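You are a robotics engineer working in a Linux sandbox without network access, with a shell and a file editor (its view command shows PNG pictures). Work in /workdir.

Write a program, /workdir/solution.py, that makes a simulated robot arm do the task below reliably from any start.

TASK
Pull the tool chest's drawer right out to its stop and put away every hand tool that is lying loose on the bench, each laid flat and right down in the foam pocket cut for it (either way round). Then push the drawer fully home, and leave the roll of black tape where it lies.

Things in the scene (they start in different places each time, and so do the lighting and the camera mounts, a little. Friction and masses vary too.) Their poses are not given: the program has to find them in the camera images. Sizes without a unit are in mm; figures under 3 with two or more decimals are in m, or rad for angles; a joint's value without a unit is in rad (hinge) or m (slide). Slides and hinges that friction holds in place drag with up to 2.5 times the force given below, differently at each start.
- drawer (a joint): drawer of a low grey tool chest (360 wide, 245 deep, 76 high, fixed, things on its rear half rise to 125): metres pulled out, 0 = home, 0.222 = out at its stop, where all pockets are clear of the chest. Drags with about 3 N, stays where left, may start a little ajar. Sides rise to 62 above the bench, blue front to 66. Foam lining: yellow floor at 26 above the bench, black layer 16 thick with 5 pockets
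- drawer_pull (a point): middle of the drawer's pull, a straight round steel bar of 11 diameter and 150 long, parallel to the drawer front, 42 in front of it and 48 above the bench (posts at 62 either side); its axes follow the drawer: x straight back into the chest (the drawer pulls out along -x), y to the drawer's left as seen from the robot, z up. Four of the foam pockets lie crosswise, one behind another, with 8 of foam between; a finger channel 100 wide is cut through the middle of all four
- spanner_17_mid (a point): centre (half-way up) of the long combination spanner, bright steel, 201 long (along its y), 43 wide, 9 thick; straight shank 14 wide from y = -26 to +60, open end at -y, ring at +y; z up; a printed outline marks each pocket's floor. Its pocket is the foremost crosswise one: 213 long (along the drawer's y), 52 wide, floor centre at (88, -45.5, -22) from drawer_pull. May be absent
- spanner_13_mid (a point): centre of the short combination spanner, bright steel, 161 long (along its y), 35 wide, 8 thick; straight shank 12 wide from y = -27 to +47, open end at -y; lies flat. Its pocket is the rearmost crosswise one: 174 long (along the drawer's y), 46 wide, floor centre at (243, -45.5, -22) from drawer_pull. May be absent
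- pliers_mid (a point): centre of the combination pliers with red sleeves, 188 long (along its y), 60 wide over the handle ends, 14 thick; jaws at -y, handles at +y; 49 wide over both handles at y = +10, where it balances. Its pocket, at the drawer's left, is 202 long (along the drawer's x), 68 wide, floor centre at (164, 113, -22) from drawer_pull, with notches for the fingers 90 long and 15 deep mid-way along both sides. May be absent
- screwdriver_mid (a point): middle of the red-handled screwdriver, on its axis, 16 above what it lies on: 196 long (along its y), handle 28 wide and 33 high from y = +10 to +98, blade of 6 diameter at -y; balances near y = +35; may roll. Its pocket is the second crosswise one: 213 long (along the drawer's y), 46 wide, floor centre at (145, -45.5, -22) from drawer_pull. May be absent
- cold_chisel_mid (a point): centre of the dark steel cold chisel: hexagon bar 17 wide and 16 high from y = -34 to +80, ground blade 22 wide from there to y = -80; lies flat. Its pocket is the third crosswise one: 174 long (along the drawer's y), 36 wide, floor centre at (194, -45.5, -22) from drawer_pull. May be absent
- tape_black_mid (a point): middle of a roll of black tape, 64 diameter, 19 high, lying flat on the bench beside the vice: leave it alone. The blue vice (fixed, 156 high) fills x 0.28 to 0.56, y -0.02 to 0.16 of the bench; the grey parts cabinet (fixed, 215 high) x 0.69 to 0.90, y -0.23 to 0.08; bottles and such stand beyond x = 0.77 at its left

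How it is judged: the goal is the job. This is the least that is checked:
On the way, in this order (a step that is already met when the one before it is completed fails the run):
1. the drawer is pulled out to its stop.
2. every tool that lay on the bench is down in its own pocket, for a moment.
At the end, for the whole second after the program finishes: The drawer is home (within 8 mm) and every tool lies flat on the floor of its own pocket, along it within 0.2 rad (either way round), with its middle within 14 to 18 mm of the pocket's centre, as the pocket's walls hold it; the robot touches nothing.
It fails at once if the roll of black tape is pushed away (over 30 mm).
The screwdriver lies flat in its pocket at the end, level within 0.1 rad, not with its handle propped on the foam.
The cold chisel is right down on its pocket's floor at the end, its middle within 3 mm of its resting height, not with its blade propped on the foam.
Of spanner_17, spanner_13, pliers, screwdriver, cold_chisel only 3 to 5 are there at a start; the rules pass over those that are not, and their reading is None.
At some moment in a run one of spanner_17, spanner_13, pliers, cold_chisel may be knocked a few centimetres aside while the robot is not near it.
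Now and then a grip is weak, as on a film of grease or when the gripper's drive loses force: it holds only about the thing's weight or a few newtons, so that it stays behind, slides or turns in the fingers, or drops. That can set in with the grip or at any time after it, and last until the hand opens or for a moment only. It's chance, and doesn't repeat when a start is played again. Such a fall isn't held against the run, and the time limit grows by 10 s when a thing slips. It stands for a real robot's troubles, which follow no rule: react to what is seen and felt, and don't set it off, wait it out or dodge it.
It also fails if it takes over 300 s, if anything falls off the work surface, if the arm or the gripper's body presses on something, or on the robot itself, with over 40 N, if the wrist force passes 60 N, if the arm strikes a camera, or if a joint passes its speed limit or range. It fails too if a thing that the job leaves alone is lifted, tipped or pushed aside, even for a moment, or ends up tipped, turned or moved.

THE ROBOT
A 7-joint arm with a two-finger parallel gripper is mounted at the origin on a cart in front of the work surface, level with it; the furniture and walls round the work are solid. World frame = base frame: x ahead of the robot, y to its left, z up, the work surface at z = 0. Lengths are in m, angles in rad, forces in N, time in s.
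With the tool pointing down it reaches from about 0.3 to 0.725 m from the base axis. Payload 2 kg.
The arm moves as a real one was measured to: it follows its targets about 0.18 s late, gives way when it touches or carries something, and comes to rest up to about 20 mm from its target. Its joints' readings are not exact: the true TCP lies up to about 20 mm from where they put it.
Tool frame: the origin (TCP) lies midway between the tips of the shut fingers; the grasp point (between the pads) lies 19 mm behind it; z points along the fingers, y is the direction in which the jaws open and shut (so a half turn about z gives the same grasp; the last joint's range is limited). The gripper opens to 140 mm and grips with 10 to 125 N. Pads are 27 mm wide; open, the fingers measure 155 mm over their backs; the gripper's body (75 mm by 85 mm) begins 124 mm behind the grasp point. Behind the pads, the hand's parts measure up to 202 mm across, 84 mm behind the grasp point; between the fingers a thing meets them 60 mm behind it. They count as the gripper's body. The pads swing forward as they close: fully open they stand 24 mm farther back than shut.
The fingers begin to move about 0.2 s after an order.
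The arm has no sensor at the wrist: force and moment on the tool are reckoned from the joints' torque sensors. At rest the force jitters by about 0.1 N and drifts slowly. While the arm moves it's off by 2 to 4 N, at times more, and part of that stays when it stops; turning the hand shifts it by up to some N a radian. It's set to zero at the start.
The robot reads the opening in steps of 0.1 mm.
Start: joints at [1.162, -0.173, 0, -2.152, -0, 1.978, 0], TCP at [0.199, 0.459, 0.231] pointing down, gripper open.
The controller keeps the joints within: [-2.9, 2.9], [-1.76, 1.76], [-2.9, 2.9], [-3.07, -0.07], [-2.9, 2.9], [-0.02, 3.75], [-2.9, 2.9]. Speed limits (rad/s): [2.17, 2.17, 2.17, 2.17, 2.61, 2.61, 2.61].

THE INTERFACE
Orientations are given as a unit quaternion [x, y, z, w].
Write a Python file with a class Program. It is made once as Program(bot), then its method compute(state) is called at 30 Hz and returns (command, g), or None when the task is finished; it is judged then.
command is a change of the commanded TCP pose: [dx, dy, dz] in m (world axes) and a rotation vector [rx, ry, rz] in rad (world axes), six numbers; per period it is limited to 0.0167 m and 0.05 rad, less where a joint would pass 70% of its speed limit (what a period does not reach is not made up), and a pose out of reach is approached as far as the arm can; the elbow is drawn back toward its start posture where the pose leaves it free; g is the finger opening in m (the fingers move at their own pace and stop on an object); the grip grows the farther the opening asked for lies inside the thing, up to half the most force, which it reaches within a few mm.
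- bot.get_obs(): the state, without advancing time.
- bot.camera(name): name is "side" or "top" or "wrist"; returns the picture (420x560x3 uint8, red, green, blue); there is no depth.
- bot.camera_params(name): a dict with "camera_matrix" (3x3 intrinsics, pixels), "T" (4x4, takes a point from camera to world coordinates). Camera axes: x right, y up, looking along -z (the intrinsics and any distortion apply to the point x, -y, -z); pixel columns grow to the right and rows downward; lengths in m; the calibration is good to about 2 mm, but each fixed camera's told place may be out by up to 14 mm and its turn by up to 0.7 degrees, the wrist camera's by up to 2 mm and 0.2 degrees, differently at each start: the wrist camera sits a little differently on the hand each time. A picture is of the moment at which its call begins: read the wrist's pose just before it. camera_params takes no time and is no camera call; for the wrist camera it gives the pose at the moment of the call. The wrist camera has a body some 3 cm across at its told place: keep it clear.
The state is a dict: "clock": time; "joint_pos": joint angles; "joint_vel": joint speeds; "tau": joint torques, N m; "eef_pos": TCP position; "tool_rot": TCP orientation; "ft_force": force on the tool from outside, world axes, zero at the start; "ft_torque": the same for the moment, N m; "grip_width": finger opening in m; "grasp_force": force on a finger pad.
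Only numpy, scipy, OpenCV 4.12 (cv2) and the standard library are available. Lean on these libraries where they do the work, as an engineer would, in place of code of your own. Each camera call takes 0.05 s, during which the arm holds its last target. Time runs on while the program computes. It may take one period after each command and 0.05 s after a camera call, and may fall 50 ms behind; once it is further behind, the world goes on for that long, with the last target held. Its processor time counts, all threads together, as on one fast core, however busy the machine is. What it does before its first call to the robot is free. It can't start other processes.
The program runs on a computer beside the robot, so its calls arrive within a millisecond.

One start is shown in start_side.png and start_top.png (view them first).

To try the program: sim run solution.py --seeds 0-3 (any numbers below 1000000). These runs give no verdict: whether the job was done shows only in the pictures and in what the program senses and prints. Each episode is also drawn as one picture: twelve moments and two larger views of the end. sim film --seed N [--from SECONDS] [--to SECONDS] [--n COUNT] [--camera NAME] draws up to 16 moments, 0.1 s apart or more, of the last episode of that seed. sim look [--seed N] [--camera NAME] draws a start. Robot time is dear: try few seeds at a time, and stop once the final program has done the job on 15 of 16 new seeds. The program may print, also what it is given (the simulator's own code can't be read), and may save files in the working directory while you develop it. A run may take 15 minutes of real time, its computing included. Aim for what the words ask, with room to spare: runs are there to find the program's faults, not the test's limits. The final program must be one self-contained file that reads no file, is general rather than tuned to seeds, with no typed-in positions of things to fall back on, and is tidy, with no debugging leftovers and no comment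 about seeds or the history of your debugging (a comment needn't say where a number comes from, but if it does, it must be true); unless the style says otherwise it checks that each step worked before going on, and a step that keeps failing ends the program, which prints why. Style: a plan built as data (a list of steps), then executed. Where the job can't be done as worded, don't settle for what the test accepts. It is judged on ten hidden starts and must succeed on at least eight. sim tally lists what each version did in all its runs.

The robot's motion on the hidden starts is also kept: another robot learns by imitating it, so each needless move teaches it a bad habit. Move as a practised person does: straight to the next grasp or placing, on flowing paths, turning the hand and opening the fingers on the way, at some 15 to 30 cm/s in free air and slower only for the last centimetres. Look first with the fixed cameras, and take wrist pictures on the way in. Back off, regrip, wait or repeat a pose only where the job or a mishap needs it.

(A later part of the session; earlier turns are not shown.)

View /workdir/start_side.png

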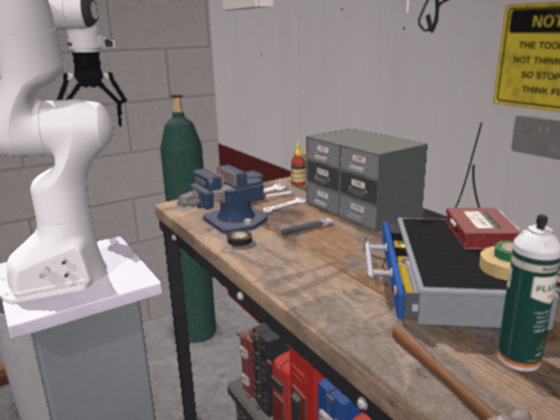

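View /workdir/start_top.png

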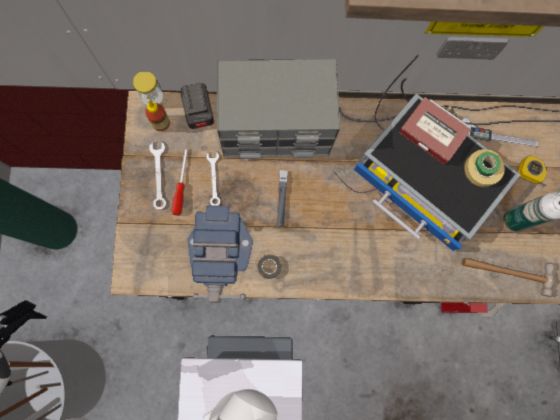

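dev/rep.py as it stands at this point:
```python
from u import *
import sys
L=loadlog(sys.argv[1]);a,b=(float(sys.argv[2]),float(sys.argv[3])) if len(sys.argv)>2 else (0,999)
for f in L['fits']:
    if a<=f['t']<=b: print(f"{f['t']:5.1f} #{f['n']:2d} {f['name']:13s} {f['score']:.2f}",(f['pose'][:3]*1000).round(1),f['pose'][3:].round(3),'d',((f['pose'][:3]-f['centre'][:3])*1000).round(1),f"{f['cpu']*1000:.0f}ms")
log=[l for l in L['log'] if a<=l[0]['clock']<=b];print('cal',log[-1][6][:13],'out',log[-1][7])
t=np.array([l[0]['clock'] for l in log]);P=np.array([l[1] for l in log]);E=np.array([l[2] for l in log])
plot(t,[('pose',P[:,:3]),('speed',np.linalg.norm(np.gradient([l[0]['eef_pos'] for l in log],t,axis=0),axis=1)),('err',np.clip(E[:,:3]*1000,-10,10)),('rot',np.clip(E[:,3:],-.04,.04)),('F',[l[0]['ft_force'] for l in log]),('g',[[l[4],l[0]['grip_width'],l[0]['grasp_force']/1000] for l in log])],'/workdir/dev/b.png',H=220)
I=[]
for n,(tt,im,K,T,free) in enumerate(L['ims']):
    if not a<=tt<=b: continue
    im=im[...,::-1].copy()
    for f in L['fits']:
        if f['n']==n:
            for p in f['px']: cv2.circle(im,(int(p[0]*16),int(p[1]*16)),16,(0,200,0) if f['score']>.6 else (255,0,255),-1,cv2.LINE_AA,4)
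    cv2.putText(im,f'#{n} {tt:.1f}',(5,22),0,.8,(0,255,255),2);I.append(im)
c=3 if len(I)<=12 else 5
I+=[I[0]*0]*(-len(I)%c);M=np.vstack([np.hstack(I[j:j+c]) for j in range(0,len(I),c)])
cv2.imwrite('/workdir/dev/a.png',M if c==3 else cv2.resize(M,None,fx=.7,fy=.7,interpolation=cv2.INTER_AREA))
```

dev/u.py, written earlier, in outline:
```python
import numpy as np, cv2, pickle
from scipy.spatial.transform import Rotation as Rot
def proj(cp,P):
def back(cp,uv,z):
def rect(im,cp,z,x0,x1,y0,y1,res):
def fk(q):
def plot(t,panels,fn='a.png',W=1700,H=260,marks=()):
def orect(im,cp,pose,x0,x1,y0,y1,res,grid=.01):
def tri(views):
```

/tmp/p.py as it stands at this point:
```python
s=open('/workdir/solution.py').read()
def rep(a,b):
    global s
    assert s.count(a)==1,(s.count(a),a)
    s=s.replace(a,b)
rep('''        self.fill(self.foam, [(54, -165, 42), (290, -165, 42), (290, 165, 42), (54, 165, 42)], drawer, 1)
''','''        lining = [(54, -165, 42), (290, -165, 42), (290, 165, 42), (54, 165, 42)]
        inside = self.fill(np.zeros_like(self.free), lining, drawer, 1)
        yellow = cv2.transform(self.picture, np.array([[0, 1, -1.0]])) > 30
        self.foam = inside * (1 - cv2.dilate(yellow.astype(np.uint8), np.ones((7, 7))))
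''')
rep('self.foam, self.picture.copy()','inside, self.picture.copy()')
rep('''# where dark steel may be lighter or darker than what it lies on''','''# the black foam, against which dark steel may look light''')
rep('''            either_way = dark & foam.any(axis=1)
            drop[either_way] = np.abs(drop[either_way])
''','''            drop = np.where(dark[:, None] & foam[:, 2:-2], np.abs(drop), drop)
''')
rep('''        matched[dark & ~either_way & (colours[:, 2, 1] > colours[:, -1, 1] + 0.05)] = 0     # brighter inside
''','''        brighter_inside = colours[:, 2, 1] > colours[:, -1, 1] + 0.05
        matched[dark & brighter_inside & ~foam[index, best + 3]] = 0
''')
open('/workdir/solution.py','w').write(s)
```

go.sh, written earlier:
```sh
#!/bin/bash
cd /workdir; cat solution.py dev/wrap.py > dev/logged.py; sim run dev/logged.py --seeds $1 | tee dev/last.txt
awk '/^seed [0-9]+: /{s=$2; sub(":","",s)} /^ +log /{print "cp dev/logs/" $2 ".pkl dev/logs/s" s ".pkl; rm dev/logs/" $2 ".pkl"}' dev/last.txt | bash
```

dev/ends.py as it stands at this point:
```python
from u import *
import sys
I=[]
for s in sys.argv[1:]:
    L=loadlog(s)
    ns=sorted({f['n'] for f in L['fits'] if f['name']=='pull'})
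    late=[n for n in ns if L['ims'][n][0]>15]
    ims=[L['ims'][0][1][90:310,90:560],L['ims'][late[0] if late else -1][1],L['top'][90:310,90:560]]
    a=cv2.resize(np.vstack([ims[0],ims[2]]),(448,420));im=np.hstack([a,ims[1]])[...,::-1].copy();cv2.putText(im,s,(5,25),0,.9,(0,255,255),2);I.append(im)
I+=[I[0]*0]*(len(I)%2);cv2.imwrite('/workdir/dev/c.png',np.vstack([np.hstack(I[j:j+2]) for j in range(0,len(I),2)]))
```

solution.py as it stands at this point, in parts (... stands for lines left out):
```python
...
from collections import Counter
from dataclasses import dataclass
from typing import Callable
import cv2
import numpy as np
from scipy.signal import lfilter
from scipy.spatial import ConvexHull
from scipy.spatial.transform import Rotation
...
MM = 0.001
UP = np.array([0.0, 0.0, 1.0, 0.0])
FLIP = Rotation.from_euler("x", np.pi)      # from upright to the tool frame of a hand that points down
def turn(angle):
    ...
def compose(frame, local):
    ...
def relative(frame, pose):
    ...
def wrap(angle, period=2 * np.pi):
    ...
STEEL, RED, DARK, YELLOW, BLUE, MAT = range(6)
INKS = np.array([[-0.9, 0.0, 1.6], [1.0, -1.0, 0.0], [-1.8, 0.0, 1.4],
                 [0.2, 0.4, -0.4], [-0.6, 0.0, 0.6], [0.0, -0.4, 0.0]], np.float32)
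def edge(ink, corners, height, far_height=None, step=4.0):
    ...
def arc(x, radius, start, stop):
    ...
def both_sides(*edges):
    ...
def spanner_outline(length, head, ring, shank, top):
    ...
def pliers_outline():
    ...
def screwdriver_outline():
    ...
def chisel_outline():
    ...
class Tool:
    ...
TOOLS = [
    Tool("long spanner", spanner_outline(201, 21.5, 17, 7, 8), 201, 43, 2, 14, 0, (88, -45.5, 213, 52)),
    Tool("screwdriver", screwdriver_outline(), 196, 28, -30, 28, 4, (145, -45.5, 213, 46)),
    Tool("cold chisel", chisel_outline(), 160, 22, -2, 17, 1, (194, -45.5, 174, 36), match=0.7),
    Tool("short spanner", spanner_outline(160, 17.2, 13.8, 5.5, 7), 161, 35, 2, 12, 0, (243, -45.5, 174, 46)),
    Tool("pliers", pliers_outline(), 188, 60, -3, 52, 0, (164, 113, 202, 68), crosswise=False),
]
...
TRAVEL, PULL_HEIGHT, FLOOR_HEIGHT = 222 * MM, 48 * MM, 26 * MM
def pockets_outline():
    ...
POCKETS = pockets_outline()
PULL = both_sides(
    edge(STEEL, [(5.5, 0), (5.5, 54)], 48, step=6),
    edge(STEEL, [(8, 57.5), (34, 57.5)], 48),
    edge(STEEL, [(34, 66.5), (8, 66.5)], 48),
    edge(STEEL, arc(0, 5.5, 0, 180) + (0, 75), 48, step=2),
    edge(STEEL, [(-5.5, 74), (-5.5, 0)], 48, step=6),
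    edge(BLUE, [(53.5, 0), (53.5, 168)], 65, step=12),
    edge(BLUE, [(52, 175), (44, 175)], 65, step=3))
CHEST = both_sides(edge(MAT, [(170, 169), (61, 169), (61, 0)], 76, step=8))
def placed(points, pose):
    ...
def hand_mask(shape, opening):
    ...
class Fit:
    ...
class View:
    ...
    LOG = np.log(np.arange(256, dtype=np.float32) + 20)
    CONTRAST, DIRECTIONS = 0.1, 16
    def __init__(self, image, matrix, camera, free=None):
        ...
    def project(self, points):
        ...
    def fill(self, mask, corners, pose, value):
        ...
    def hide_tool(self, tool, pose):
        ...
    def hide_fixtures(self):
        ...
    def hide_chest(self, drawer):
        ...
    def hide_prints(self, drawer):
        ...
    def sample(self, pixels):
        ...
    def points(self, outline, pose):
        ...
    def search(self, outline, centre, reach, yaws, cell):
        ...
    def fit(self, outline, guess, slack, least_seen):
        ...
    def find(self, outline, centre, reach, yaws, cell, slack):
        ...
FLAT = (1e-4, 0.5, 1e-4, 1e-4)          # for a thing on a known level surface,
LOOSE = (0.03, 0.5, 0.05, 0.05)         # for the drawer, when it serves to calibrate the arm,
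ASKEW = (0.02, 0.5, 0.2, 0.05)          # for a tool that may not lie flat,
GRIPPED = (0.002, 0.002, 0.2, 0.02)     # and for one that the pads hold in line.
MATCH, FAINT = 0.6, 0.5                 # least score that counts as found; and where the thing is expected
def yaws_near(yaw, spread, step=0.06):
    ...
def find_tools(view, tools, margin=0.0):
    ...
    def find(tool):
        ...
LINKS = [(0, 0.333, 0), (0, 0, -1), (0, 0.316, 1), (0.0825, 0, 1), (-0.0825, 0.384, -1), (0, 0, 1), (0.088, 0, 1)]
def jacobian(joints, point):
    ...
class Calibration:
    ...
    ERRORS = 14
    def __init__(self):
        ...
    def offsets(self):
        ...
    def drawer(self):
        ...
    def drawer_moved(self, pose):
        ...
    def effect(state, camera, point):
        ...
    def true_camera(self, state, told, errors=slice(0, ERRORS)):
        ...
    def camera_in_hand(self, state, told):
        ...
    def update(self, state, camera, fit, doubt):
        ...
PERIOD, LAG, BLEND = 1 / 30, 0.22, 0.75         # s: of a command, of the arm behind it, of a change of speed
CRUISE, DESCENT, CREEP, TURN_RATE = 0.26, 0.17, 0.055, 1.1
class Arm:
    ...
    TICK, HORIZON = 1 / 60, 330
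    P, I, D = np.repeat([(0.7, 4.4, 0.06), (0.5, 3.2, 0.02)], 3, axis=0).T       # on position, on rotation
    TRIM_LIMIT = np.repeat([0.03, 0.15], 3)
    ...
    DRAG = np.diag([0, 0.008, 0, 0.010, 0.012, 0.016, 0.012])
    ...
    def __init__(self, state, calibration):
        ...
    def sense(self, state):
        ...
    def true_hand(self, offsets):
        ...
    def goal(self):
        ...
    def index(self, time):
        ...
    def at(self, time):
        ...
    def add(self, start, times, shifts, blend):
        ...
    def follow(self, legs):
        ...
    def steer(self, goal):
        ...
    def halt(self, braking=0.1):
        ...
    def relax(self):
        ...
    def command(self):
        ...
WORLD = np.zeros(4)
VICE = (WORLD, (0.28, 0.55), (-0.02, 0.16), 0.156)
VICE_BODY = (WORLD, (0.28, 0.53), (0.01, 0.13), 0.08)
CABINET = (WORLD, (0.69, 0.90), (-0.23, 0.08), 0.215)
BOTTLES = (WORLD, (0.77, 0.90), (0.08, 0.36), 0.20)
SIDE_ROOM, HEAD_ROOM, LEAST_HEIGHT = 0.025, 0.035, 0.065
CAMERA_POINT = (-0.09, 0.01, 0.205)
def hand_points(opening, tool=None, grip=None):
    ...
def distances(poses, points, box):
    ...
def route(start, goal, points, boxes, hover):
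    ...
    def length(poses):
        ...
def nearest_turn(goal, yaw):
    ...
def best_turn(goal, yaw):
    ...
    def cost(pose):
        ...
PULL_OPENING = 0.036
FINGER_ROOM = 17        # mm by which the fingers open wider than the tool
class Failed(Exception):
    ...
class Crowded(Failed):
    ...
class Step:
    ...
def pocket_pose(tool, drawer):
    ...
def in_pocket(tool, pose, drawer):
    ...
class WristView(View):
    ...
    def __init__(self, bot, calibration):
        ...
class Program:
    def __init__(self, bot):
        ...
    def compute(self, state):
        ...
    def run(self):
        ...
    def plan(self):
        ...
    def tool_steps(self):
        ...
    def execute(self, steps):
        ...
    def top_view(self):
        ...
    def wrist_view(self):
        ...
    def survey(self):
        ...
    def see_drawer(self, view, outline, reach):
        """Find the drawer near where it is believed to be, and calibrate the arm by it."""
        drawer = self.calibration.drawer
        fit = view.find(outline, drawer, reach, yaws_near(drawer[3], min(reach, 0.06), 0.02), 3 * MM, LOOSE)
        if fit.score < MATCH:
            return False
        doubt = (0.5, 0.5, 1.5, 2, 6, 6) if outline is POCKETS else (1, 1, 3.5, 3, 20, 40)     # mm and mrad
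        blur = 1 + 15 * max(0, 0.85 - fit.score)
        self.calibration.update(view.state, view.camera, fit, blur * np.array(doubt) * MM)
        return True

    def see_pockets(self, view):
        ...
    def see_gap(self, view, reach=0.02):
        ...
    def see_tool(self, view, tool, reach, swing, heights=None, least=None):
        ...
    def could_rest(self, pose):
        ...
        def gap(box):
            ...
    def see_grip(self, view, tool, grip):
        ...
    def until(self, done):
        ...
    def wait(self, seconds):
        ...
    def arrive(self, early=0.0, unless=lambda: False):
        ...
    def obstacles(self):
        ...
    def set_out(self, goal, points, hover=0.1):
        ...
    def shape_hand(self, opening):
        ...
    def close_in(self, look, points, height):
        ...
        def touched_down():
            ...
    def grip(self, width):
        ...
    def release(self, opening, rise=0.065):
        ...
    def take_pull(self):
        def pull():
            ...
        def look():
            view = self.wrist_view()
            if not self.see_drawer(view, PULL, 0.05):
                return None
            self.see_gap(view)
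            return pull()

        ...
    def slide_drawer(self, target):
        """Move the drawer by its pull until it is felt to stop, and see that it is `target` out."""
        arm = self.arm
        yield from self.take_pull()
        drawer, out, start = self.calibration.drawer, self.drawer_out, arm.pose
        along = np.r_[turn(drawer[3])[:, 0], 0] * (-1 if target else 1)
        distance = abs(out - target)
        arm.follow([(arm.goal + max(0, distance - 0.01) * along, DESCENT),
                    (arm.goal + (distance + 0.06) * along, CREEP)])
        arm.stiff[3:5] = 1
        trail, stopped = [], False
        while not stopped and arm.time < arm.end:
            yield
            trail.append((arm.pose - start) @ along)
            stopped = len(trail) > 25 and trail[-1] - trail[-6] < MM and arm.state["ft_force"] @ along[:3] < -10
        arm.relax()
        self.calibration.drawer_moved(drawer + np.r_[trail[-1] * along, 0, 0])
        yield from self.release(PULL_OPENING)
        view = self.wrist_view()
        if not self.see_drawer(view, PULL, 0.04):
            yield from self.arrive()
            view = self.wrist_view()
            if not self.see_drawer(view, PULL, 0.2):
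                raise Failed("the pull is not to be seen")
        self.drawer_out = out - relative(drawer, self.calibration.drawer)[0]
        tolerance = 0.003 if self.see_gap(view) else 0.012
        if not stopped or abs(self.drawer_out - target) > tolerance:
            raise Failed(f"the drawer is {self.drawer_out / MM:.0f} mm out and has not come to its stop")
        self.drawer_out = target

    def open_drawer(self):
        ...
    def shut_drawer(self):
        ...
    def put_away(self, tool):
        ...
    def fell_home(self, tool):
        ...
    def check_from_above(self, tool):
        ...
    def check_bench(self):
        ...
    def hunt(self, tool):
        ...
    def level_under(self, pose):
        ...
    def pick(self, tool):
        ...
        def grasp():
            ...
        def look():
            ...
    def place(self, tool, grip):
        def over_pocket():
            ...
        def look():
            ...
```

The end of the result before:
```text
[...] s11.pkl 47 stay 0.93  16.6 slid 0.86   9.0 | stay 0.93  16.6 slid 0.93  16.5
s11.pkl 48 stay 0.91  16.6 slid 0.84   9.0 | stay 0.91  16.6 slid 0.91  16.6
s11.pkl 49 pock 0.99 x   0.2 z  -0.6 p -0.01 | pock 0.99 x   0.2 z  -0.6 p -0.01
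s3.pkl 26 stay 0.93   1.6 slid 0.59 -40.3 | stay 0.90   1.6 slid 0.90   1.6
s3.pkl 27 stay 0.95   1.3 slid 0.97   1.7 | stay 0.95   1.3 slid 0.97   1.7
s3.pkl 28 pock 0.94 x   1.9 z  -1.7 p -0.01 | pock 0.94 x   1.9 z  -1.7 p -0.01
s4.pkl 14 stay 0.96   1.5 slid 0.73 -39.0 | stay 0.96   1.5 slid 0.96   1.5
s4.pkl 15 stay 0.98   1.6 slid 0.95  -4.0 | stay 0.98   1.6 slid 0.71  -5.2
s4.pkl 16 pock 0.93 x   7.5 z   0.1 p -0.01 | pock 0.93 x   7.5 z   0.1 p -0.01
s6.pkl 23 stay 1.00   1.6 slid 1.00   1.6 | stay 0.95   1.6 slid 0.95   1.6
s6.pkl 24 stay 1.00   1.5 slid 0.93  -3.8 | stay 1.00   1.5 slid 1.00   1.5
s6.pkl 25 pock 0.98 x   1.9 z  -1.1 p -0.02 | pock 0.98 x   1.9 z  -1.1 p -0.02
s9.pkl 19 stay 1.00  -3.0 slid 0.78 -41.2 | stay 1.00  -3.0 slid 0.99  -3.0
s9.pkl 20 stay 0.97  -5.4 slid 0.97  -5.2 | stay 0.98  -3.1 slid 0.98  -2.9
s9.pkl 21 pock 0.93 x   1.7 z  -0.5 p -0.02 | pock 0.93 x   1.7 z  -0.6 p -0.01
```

```bash
cd /workdir && awk 'length>120' solution.py; md5sum solution.py; sim run solution.py --seeds 100-103
```

```text
6e9fd44ff195a820686cd90447631568  solution.py
seed 100: ran (18.06 s, 0.36 s of it while the program computed)
  peaks (forces smoothed over 0.04 s; joint_speed as a share of its limit): {'wrist_N': 15.17, 'joint_speed': 0.42}
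  printed:
    9.9 s, open the drawer: the drawer is 238 mm out and has not come to its stop
    13.3 s, open the drawer: the drawer is 238 mm out and has not come to its stop
    16.8 s, open the drawer: the drawer is 239 mm out and has not come to its stop
    stopped: could not open the drawer: the drawer is 239 mm out and has not come to its stop
seed 101: ran (43.25 s, 0.57 s of it while the program computed)
  peaks (forces smoothed over 0.04 s; joint_speed as a share of its limit): {'wrist_N': 16.83, 'joint_speed': 0.57}
  printed:
    done: the tools are put away and the drawer is home
seed 102: ran (63.28 s, 0.32 s of it while the program computed)
  peaks (forces smoothed over 0.04 s; joint_speed as a share of its limit): {'wrist_N': 18.17, 'joint_speed': 0.62}
  printed:
    done: the tools are put away and the drawer is home
seed 103: ran (53.91 s, 0.36 s of it while the program computed)
  peaks (forces smoothed over 0.04 s; joint_speed as a share of its limit): {'wrist_N': 15.66, 'joint_speed': 0.59}
  printed:
    done: the tools are put away and the drawer is home
seed 100 drawn, picture: /workdir/pics/film_24_100.png
seed 101 drawn, picture: /workdir/pics/film_24_101.png
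seed 102 drawn, picture: /workdir/pics/film_24_102.png
seed 103 drawn, picture: /workdir/pics/film_24_103.png
4 run
```

View /workdir/pics/film_24_100.png

```bash
cd /workdir && for s in 101:37 102:57 103:48; do sim film --seed ${s%:*} --from $((${s#*:}-3)) --to ${s#*:} --n 4 --camera wrist; done; dev/go.sh 100; cd dev; python3 rep.py 100
```

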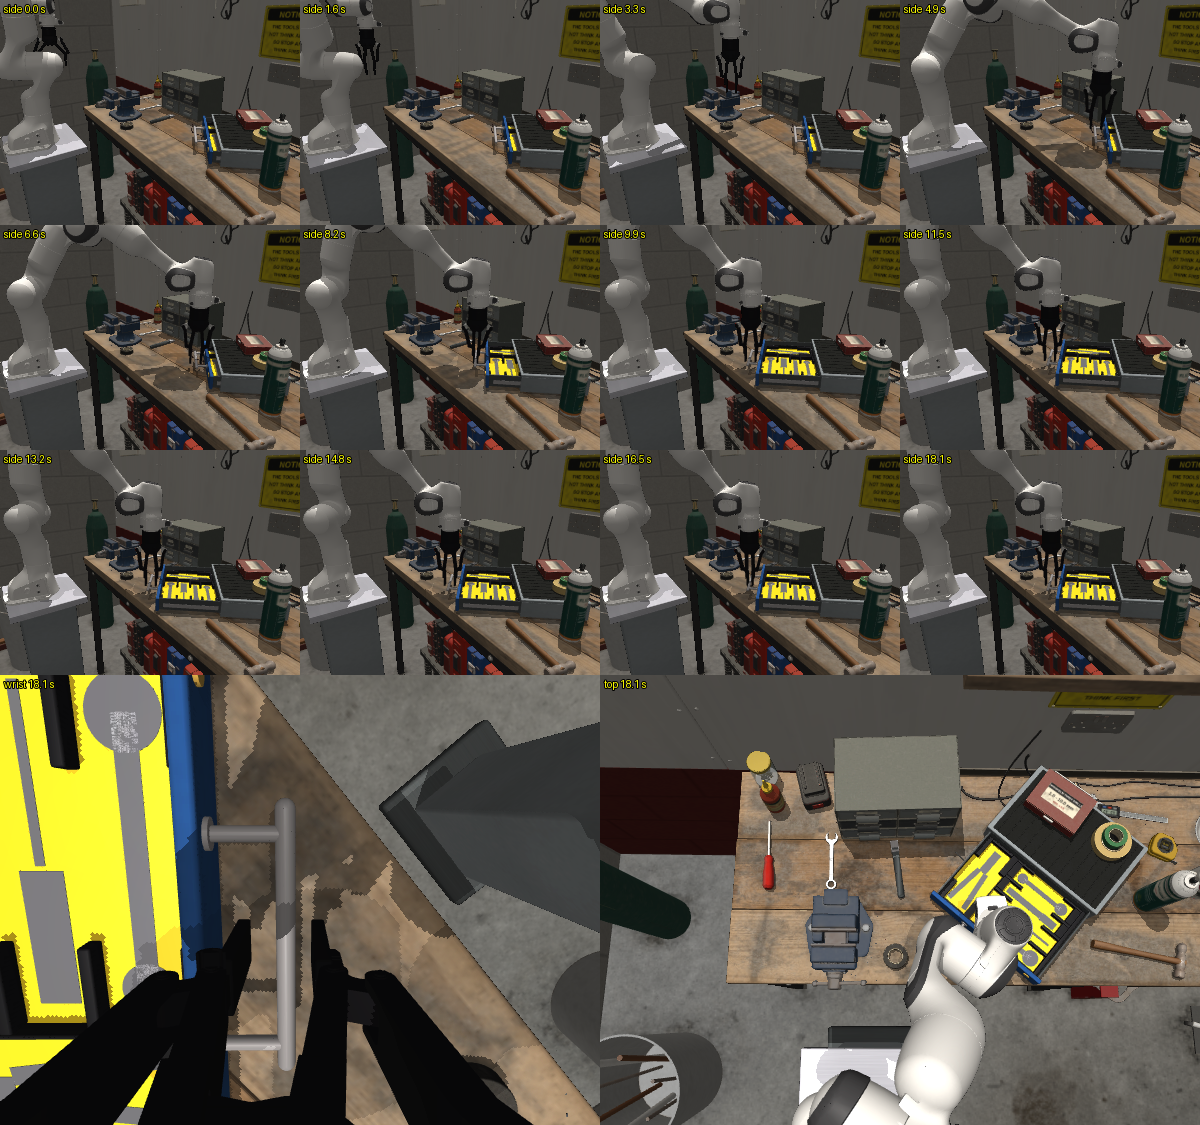

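```text
picture: /workdir/pics/part_2_101.png
picture: /workdir/pics/part_3_102.png
picture: /workdir/pics/part_4_103.png
seed 100: ran (18.11 s, 0.36 s of it while the program computed)
  peaks (forces smoothed over 0.04 s; joint_speed as a share of its limit): {'wrist_N': 15.17, 'joint_speed': 0.42}
  printed:
    9.9 s, open the drawer: the drawer is 238 mm out and has not come to its stop
    13.3 s, open the drawer: the drawer is 238 mm out and has not come to its stop
    16.8 s, open the drawer: the drawer is 239 mm out and has not come to its stop
    stopped: could not open the drawer: the drawer is 239 mm out and has not come to its stop
    log 262358
seed 100 drawn, picture: /workdir/pics/film_25_100.png
1 run
  0.0 # 0 pull          1.00 [ 535.2 -419.8    0. ] [-0.703 -0.    -0.   ] d [-14.8 -19.8   0. ] 44ms
  0.0 # 0 chest         0.84 [ 558.3 -438.1   -0. ] [-0.702  0.     0.   ] d [ 23.1 -18.3  -0. ] 8ms
  0.0 # 0 long spanner  0.67 [618.5  75.4  -0. ] [3.166 0.    0.   ] d [78.5 35.4 -0. ] 44ms
  0.0 # 0 screwdriver   0.99 [649.6 242.6  -0. ] [ 0.036  0.    -0.   ] d [109.6 202.6  -0. ] 48ms
  0.0 # 0 cold chisel   0.99 [ 582.  -116.9    0. ] [ 0.068 -0.     0.   ] d [  42.  -156.9    0. ] 52ms
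  0.0 # 0 short spanner 0.99 [635.2  76.1   0. ] [ 0.021 -0.     0.   ] d [95.2 36.1  0. ] 56ms
  0.0 # 0 pliers        0.33 [ 683.3 -109.    -0. ] [ 3.228 -0.    -0.   ] d [ 143.3 -149.    -0. ] 40ms
  0.0 # 0 long spanner  0.23 [615.4  68.8   0. ] [ 0.056 -0.     0.   ] d [75.4 28.8  0. ] 48ms
  4.5 # 1 pull          0.76 [ 545.3 -421.5  -13.8] [-0.729 -0.009 -0.027] d [ 10.1  -1.7 -13.8] 12ms
  4.5 # 1 chest         0.94 [ 557.3 -452.8    0. ] [-0.716  0.    -0.   ] d [-14.8  -9.2   0. ] 8ms
  4.9 # 2 pull          0.99 [ 546.6 -415.9   12.3] [-0.717 -0.011  0.001] d [-3.5  8.1 12.3] 14ms
  4.9 # 2 chest         1.00 [ 570.3 -441.    -0. ] [-0.71 -0.   -0.  ] d [ 11.7 -14.7  -0. ] 4ms
  9.8 # 3 pull          0.94 [ 395.9 -280.8    2.4] [-0.716 -0.01   0.009] d [2.3 0.3 2.4] 15ms
  9.8 # 3 chest         0.00 [ 552.7 -458.     0. ] [-0.717  0.     0.   ] d [-21. -21.   0.] 4ms
  9.8 # 4 pull          0.95 [ 394.3 -280.6    1.4] [-0.716 -0.006  0.01 ] d [0.1 0.  1.4] 14ms
  9.8 # 4 chest         0.00 [ 552.  -457.9    0. ] [-0.717  0.     0.   ] d [-21. -21.   0.] 4ms
 10.2 # 5 pull          0.92 [ 394.  -280.8    1.4] [-0.718 -0.005  0.016] d [ 0.5 -0.3  1.4] 10ms
 10.2 # 5 chest         0.00 [ 551.6 -458.2    0. ] [-0.717  0.     0.   ] d [-21. -21.   0.] 4ms
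 13.3 # 6 pull          0.92 [ 393.3 -281.2    0.5] [-0.718 -0.013  0.005] d [ 0.8 -1.1  0.5] 11ms
 13.3 # 6 chest         0.00 [ 551.3 -458.5    0. ] [-0.717  0.     0.   ] d [-21. -21.   0.] 8ms
 13.3 # 7 pull          0.92 [ 392.4 -280.7    0.3] [-0.717 -0.001  0.007] d [-0.2  0.1  0.3] 12ms
 13.3 # 7 chest         0.00 [ 551.1 -458.5    0. ] [-0.717  0.     0.   ] d [-21. -21.   0.] 8ms
 13.6 # 8 pull          0.91 [ 392.6 -281.     1.1] [-0.718 -0.006  0.01 ] d [ 0.3 -0.3  1.1] 13ms
 13.6 # 8 chest         0.00 [ 550.8 -458.6    0. ] [-0.717  0.     0.   ] d [-21. -21.   0.] 4ms
 16.7 # 9 pull          0.90 [ 392.3 -281.1    0.2] [-0.717 -0.009  0.006] d [ 0.9 -0.8  0.2] 13ms
 16.7 # 9 chest         0.00 [ 550.8 -458.6    0. ] [-0.717  0.     0.   ] d [-21. -21.   0.] 4ms
cal [-0.0003  0.0019 -0.0026 -0.0071  0.0017 -0.007   0.0003  0.0001 -0.0002 -0.     -0.      0.     -0.    ] out 0.23864097244215962
```

```bash
cd /workdir/dev; python3 rep.py 100 0 9.9 >/dev/null; python3 - <<'EOF'
from u import *
import glob
for fn in sorted(glob.glob('logs/s*.pkl')):
    try:L=loadlog(fn[6:-4])
    except Exception: continue
    F=[f for f in L['fits'] if f['name'] in('pull','chest') and f['t']<12]
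    t=np.array([l[0]['clock'] for l in L['log']]);P=np.array([l[1] for l in L['log']]);g=np.array([l[0]['grasp_force'] for l in L['log']])
    i=np.where((g>20)&(t<11))[0]
    o=[round(l[7]*1000,1) for l in L['log'] if l[0]['clock']<12];o=[x for k,x in enumerate(o) if k==0 or x!=o[k-1]]
    print(fn,o,'222-trail',round(222-1000*np.linalg.norm(P[i[-1],:2]-P[i[0],:2]),1))
EOF
```

View /workdir/dev/a.png

```text
logs/s0.pkl [np.float64(25.7), np.float64(34.8), np.float64(25.4), np.float64(223.2)] 222-trail 24.8
logs/s1.pkl [np.float64(9.0), np.float64(18.8), np.float64(10.2), np.float64(222.8)] 222-trail 7.9
logs/s100.pkl [np.float64(29.5), np.float64(24.5), np.float64(43.0), np.float64(238.1)] 222-trail 27.3
logs/s11.pkl [np.float64(10.9), np.float64(19.0), np.float64(12.4), 222.0] 222-trail 9.3
logs/s2.pkl [np.float64(19.7), np.float64(27.7), np.float64(18.3), np.float64(221.6)] 222-trail 18.5
logs/s3.pkl [np.float64(4.5), np.float64(11.5), np.float64(3.2), np.float64(221.8)] 222-trail 3.3
logs/s4.pkl [np.float64(18.4), np.float64(25.5), np.float64(18.7), 222.0] 222-trail 16.9
logs/s5.pkl [np.float64(2.2), np.float64(8.4), np.float64(2.0), 222.0] 222-trail 0.9
logs/s6.pkl [np.float64(30.5), np.float64(39.6), np.float64(30.4), 222.0] 222-trail 29.6
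logs/s7.pkl [np.float64(9.4), np.float64(17.5), np.float64(9.3), 222.0] 222-trail 8.7
logs/s9.pkl [np.float64(21.9), np.float64(223.6)] 222-trail 21.0
```

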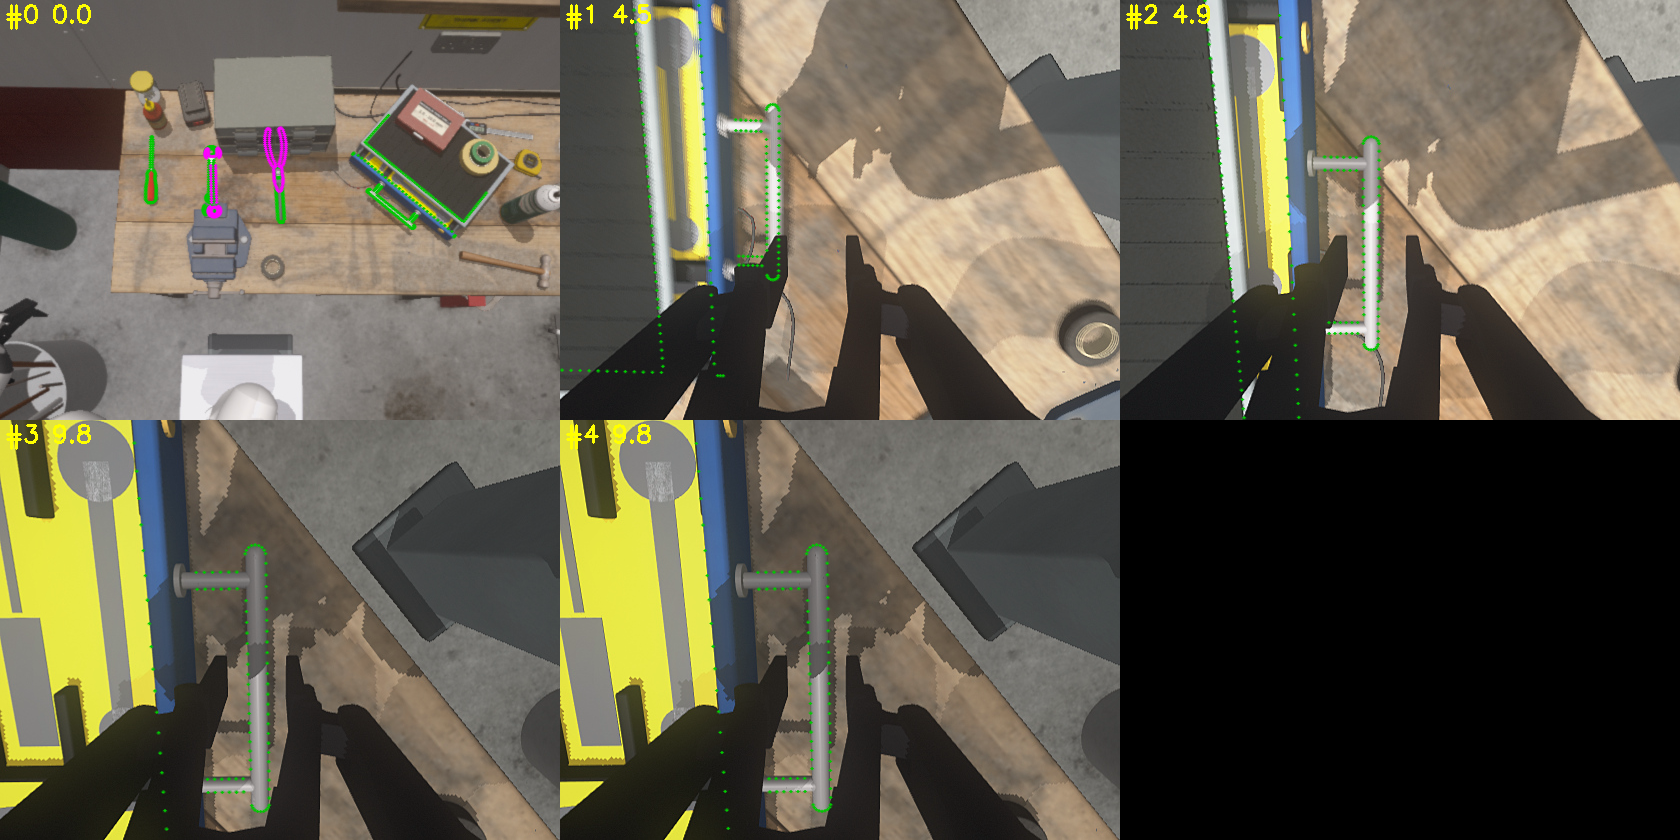

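```bash
cd /workdir && cat > /tmp/p.py <<'EOF'
s=open('/workdir/solution.py').read()
def rep(a,b):
    global s
    assert s.count(a)==1,(s.count(a),a)
    s=s.replace(a,b)
rep('''blur * np.array(doubt) * MM)
''','''blur * np.array(doubt) * MM)
        view.camera = self.calibration.true_camera(view.state, view.told)
''')
rep('''            view = self.wrist_view()
            if not self.see_drawer(view, PULL, 0.05):
                return None
            self.see_gap(view)
            return pull()
''','''            return pull() if self.see_drawer(self.wrist_view(), PULL, 0.05) else None
''')
rep('''        tolerance = 0.003 if self.see_gap(view) else 0.012
        if not stopped or abs(self.drawer_out - target) > tolerance:
''','''        tolerance = 0.004 if self.see_gap(view) else 0.012
        shortfall = target - self.drawer_out if target else self.drawer_out
        if not stopped or shortfall > tolerance:
''')
open('/workdir/solution.py','w').write(s)
EOF
python3 /tmp/p.py
python3 - <<'EOF'
import cv2,numpy as np
I=[cv2.imread(f'/workdir/pics/{n}.png') for n in ('part_2_101','part_3_102','part_4_103')];print([i.shape for i in I])
cv2.imwrite('/workdir/dev/c.png',np.hstack(I) if I[0].shape[0]>500 else np.vstack(I))
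EOF
cd dev; python3 - <<'EOF'
from u import *
import glob
for fn in sorted(glob.glob('logs/s*.pkl')):
    try:L=loadlog(fn[6:-4])
    except Exception: continue
    F=[f for f in L['fits'] if f['name'] in('pull','chest')][-2:]
    a=F[0]['pose'][3];print(fn,[round(f['score'],2) for f in F],round(1000*(F[1]['pose'][:2]-F[0]['pose'][:2])@[np.cos(a),np.sin(a)],1),F[0]['pose'][2].round(4))
EOF
```

View /workdir/dev/c.png

```text
[(900, 1200, 3), (900, 1200, 3), (900, 1200, 3)]
logs/s0.pkl [np.float64(0.91), np.float64(0.76)] -0.7 -0.0035
logs/s1.pkl [np.float64(0.92), np.float64(0.76)] -0.8 -0.0028
logs/s100.pkl [np.float64(0.9), np.float64(0.0)] 236.1 0.0002
logs/s11.pkl [np.float64(0.92), np.float64(0.76)] -0.2 -0.0028
logs/s2.pkl [np.float64(0.91), np.float64(0.76)] -0.4 -0.0024
logs/s3.pkl [np.float64(0.94), np.float64(0.75)] -0.8 -0.0026
logs/s4.pkl [np.float64(0.96), np.float64(0.76)] -0.9 -0.0015
logs/s5.pkl [np.float64(0.96), np.float64(0.76)] 0.2 -0.0013
logs/s6.pkl [np.float64(0.98), np.float64(0.76)] -1.1 -0.0019
logs/s7.pkl [np.float64(0.93), np.float64(0.76)] -0.1 -0.0013
logs/s9.pkl [np.float64(0.96), np.float64(0.76)] -1.0 -0.0033
```

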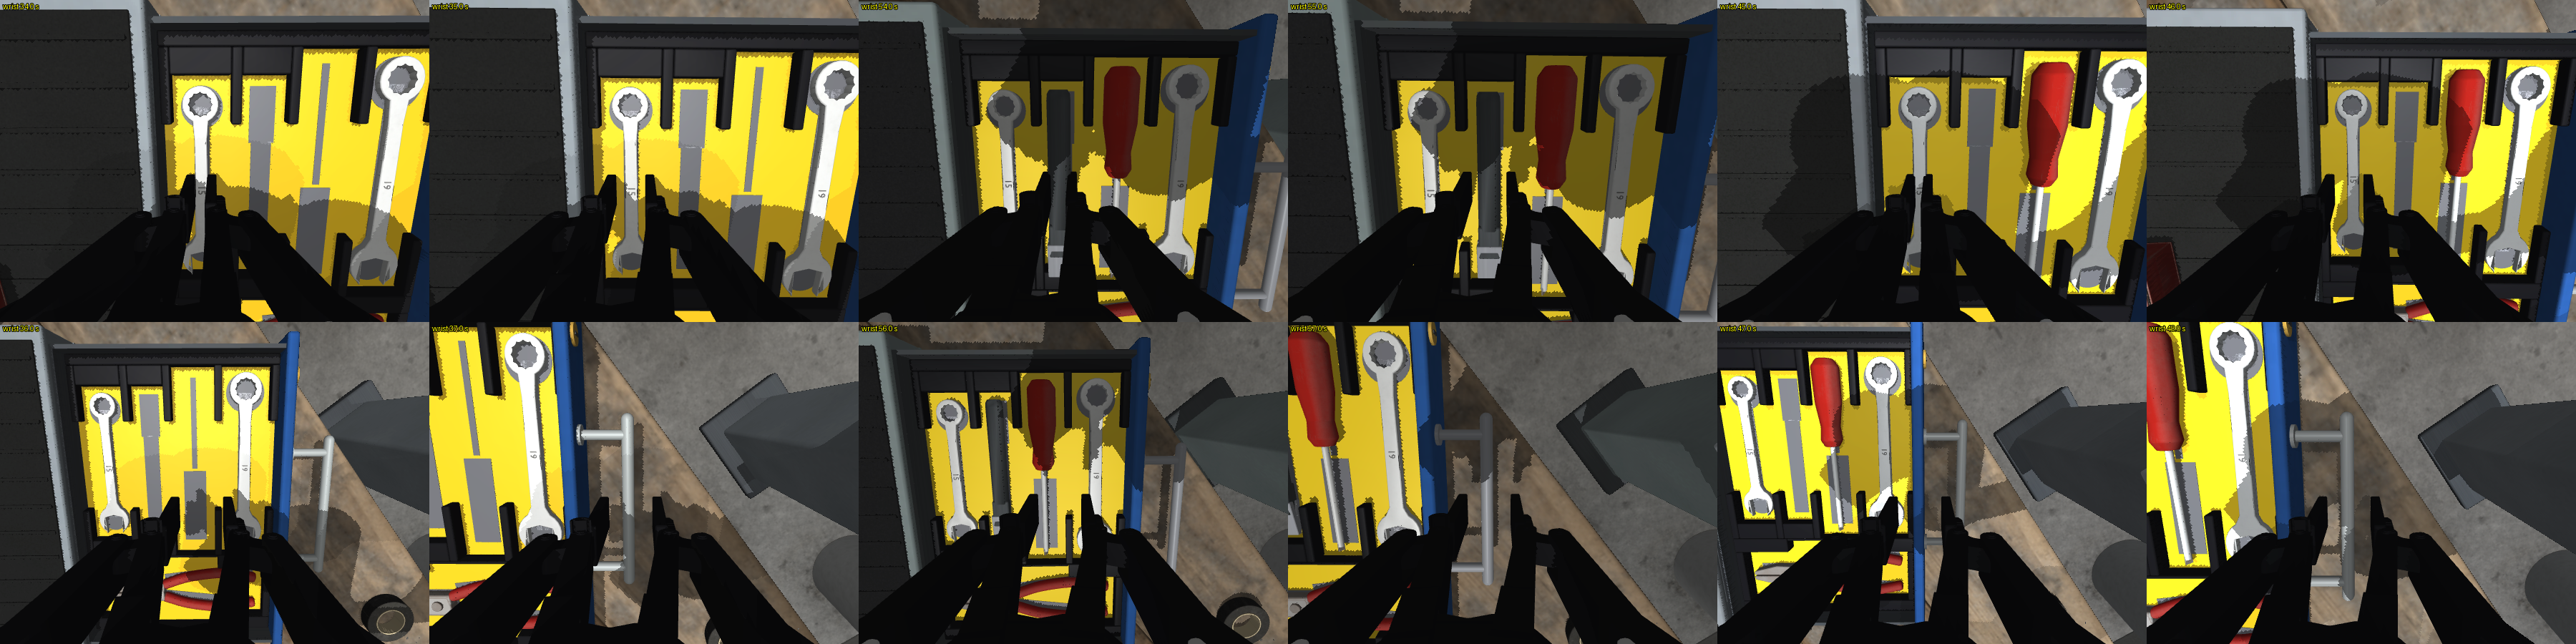

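```bash
cd /workdir && cat > dev/fin.py <<'EOF'
# run solution.py plainly, then montage: start top, drawer before closing (wrist), end top
import subprocess,sys,re,cv2,numpy as np
o=subprocess.run(['sim','run','solution.py','--seeds',sys.argv[1]],capture_output=True,text=True,cwd='/workdir').stdout
print('\n'.join(l for l in o.splitlines() if 'drawn' not in l));open('/workdir/dev/final.txt','a').write(o)
rows=[]
for s,T in re.findall(r'seed (\d+): \w+ \(([\d.]+) s',o):
    T=float(T);film=cv2.imread(re.search(rf'seed {s} drawn, picture: (\S+)',o)[1])
    def part(cam,a,b):
        p=subprocess.run(f'sim film --seed {s} --from {a:.1f} --to {b:.1f} --n 4 --camera {cam}'.split(),capture_output=True,text=True,cwd='/workdir').stdout.split()[-1]
        im=cv2.imread(p);return [im[y:y+450,x:x+600] for y in(0,450) for x in(0,600)]
    w=part('wrist',T-8.0,T-6.8);t=part('top',0,T-5)
    r=np.hstack([t[0],w[1],w[2],film[-450:,600:]]);cv2.putText(r,s,(5,50),0,1.2,(0,255,255),3);rows.append(r)
cv2.imwrite('/workdir/dev/c.png',np.vstack(rows))
EOF
md5sum solution.py; python3 dev/fin.py 100,104,105,106
```

View /workdir/dev/c.png

```text
42dc39c5ea70190b33ea325bf6570bc3  solution.py
seed 100: ran (45.53 s, 0.58 s of it while the program computed)
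  peaks (forces smoothed over 0.04 s; joint_speed as a share of its limit): {'wrist_N': 16.07, 'joint_speed': 0.48}
  printed:
    done: the tools are put away and the drawer is home
seed 104: ran (64.18 s, 0.31 s of it while the program computed)
  peaks (forces smoothed over 0.04 s; joint_speed as a share of its limit): {'wrist_N': 15.2, 'joint_speed': 0.64}
  printed:
    done: the tools are put away and the drawer is home
seed 105: ran (42.64 s, 0.49 s of it while the program computed)
  peaks (forces smoothed over 0.04 s; joint_speed as a share of its limit): {'wrist_N': 17.52, 'joint_speed': 0.54}
  printed:
    done: the tools are put away and the drawer is home
seed 106: ran (52.9 s, 0.32 s of it while the program computed)
  peaks (forces smoothed over 0.04 s; joint_speed as a share of its limit): {'wrist_N': 17.69, 'joint_speed': 0.6}
  printed:
    done: the tools are put away and the drawer is home
4 run
```

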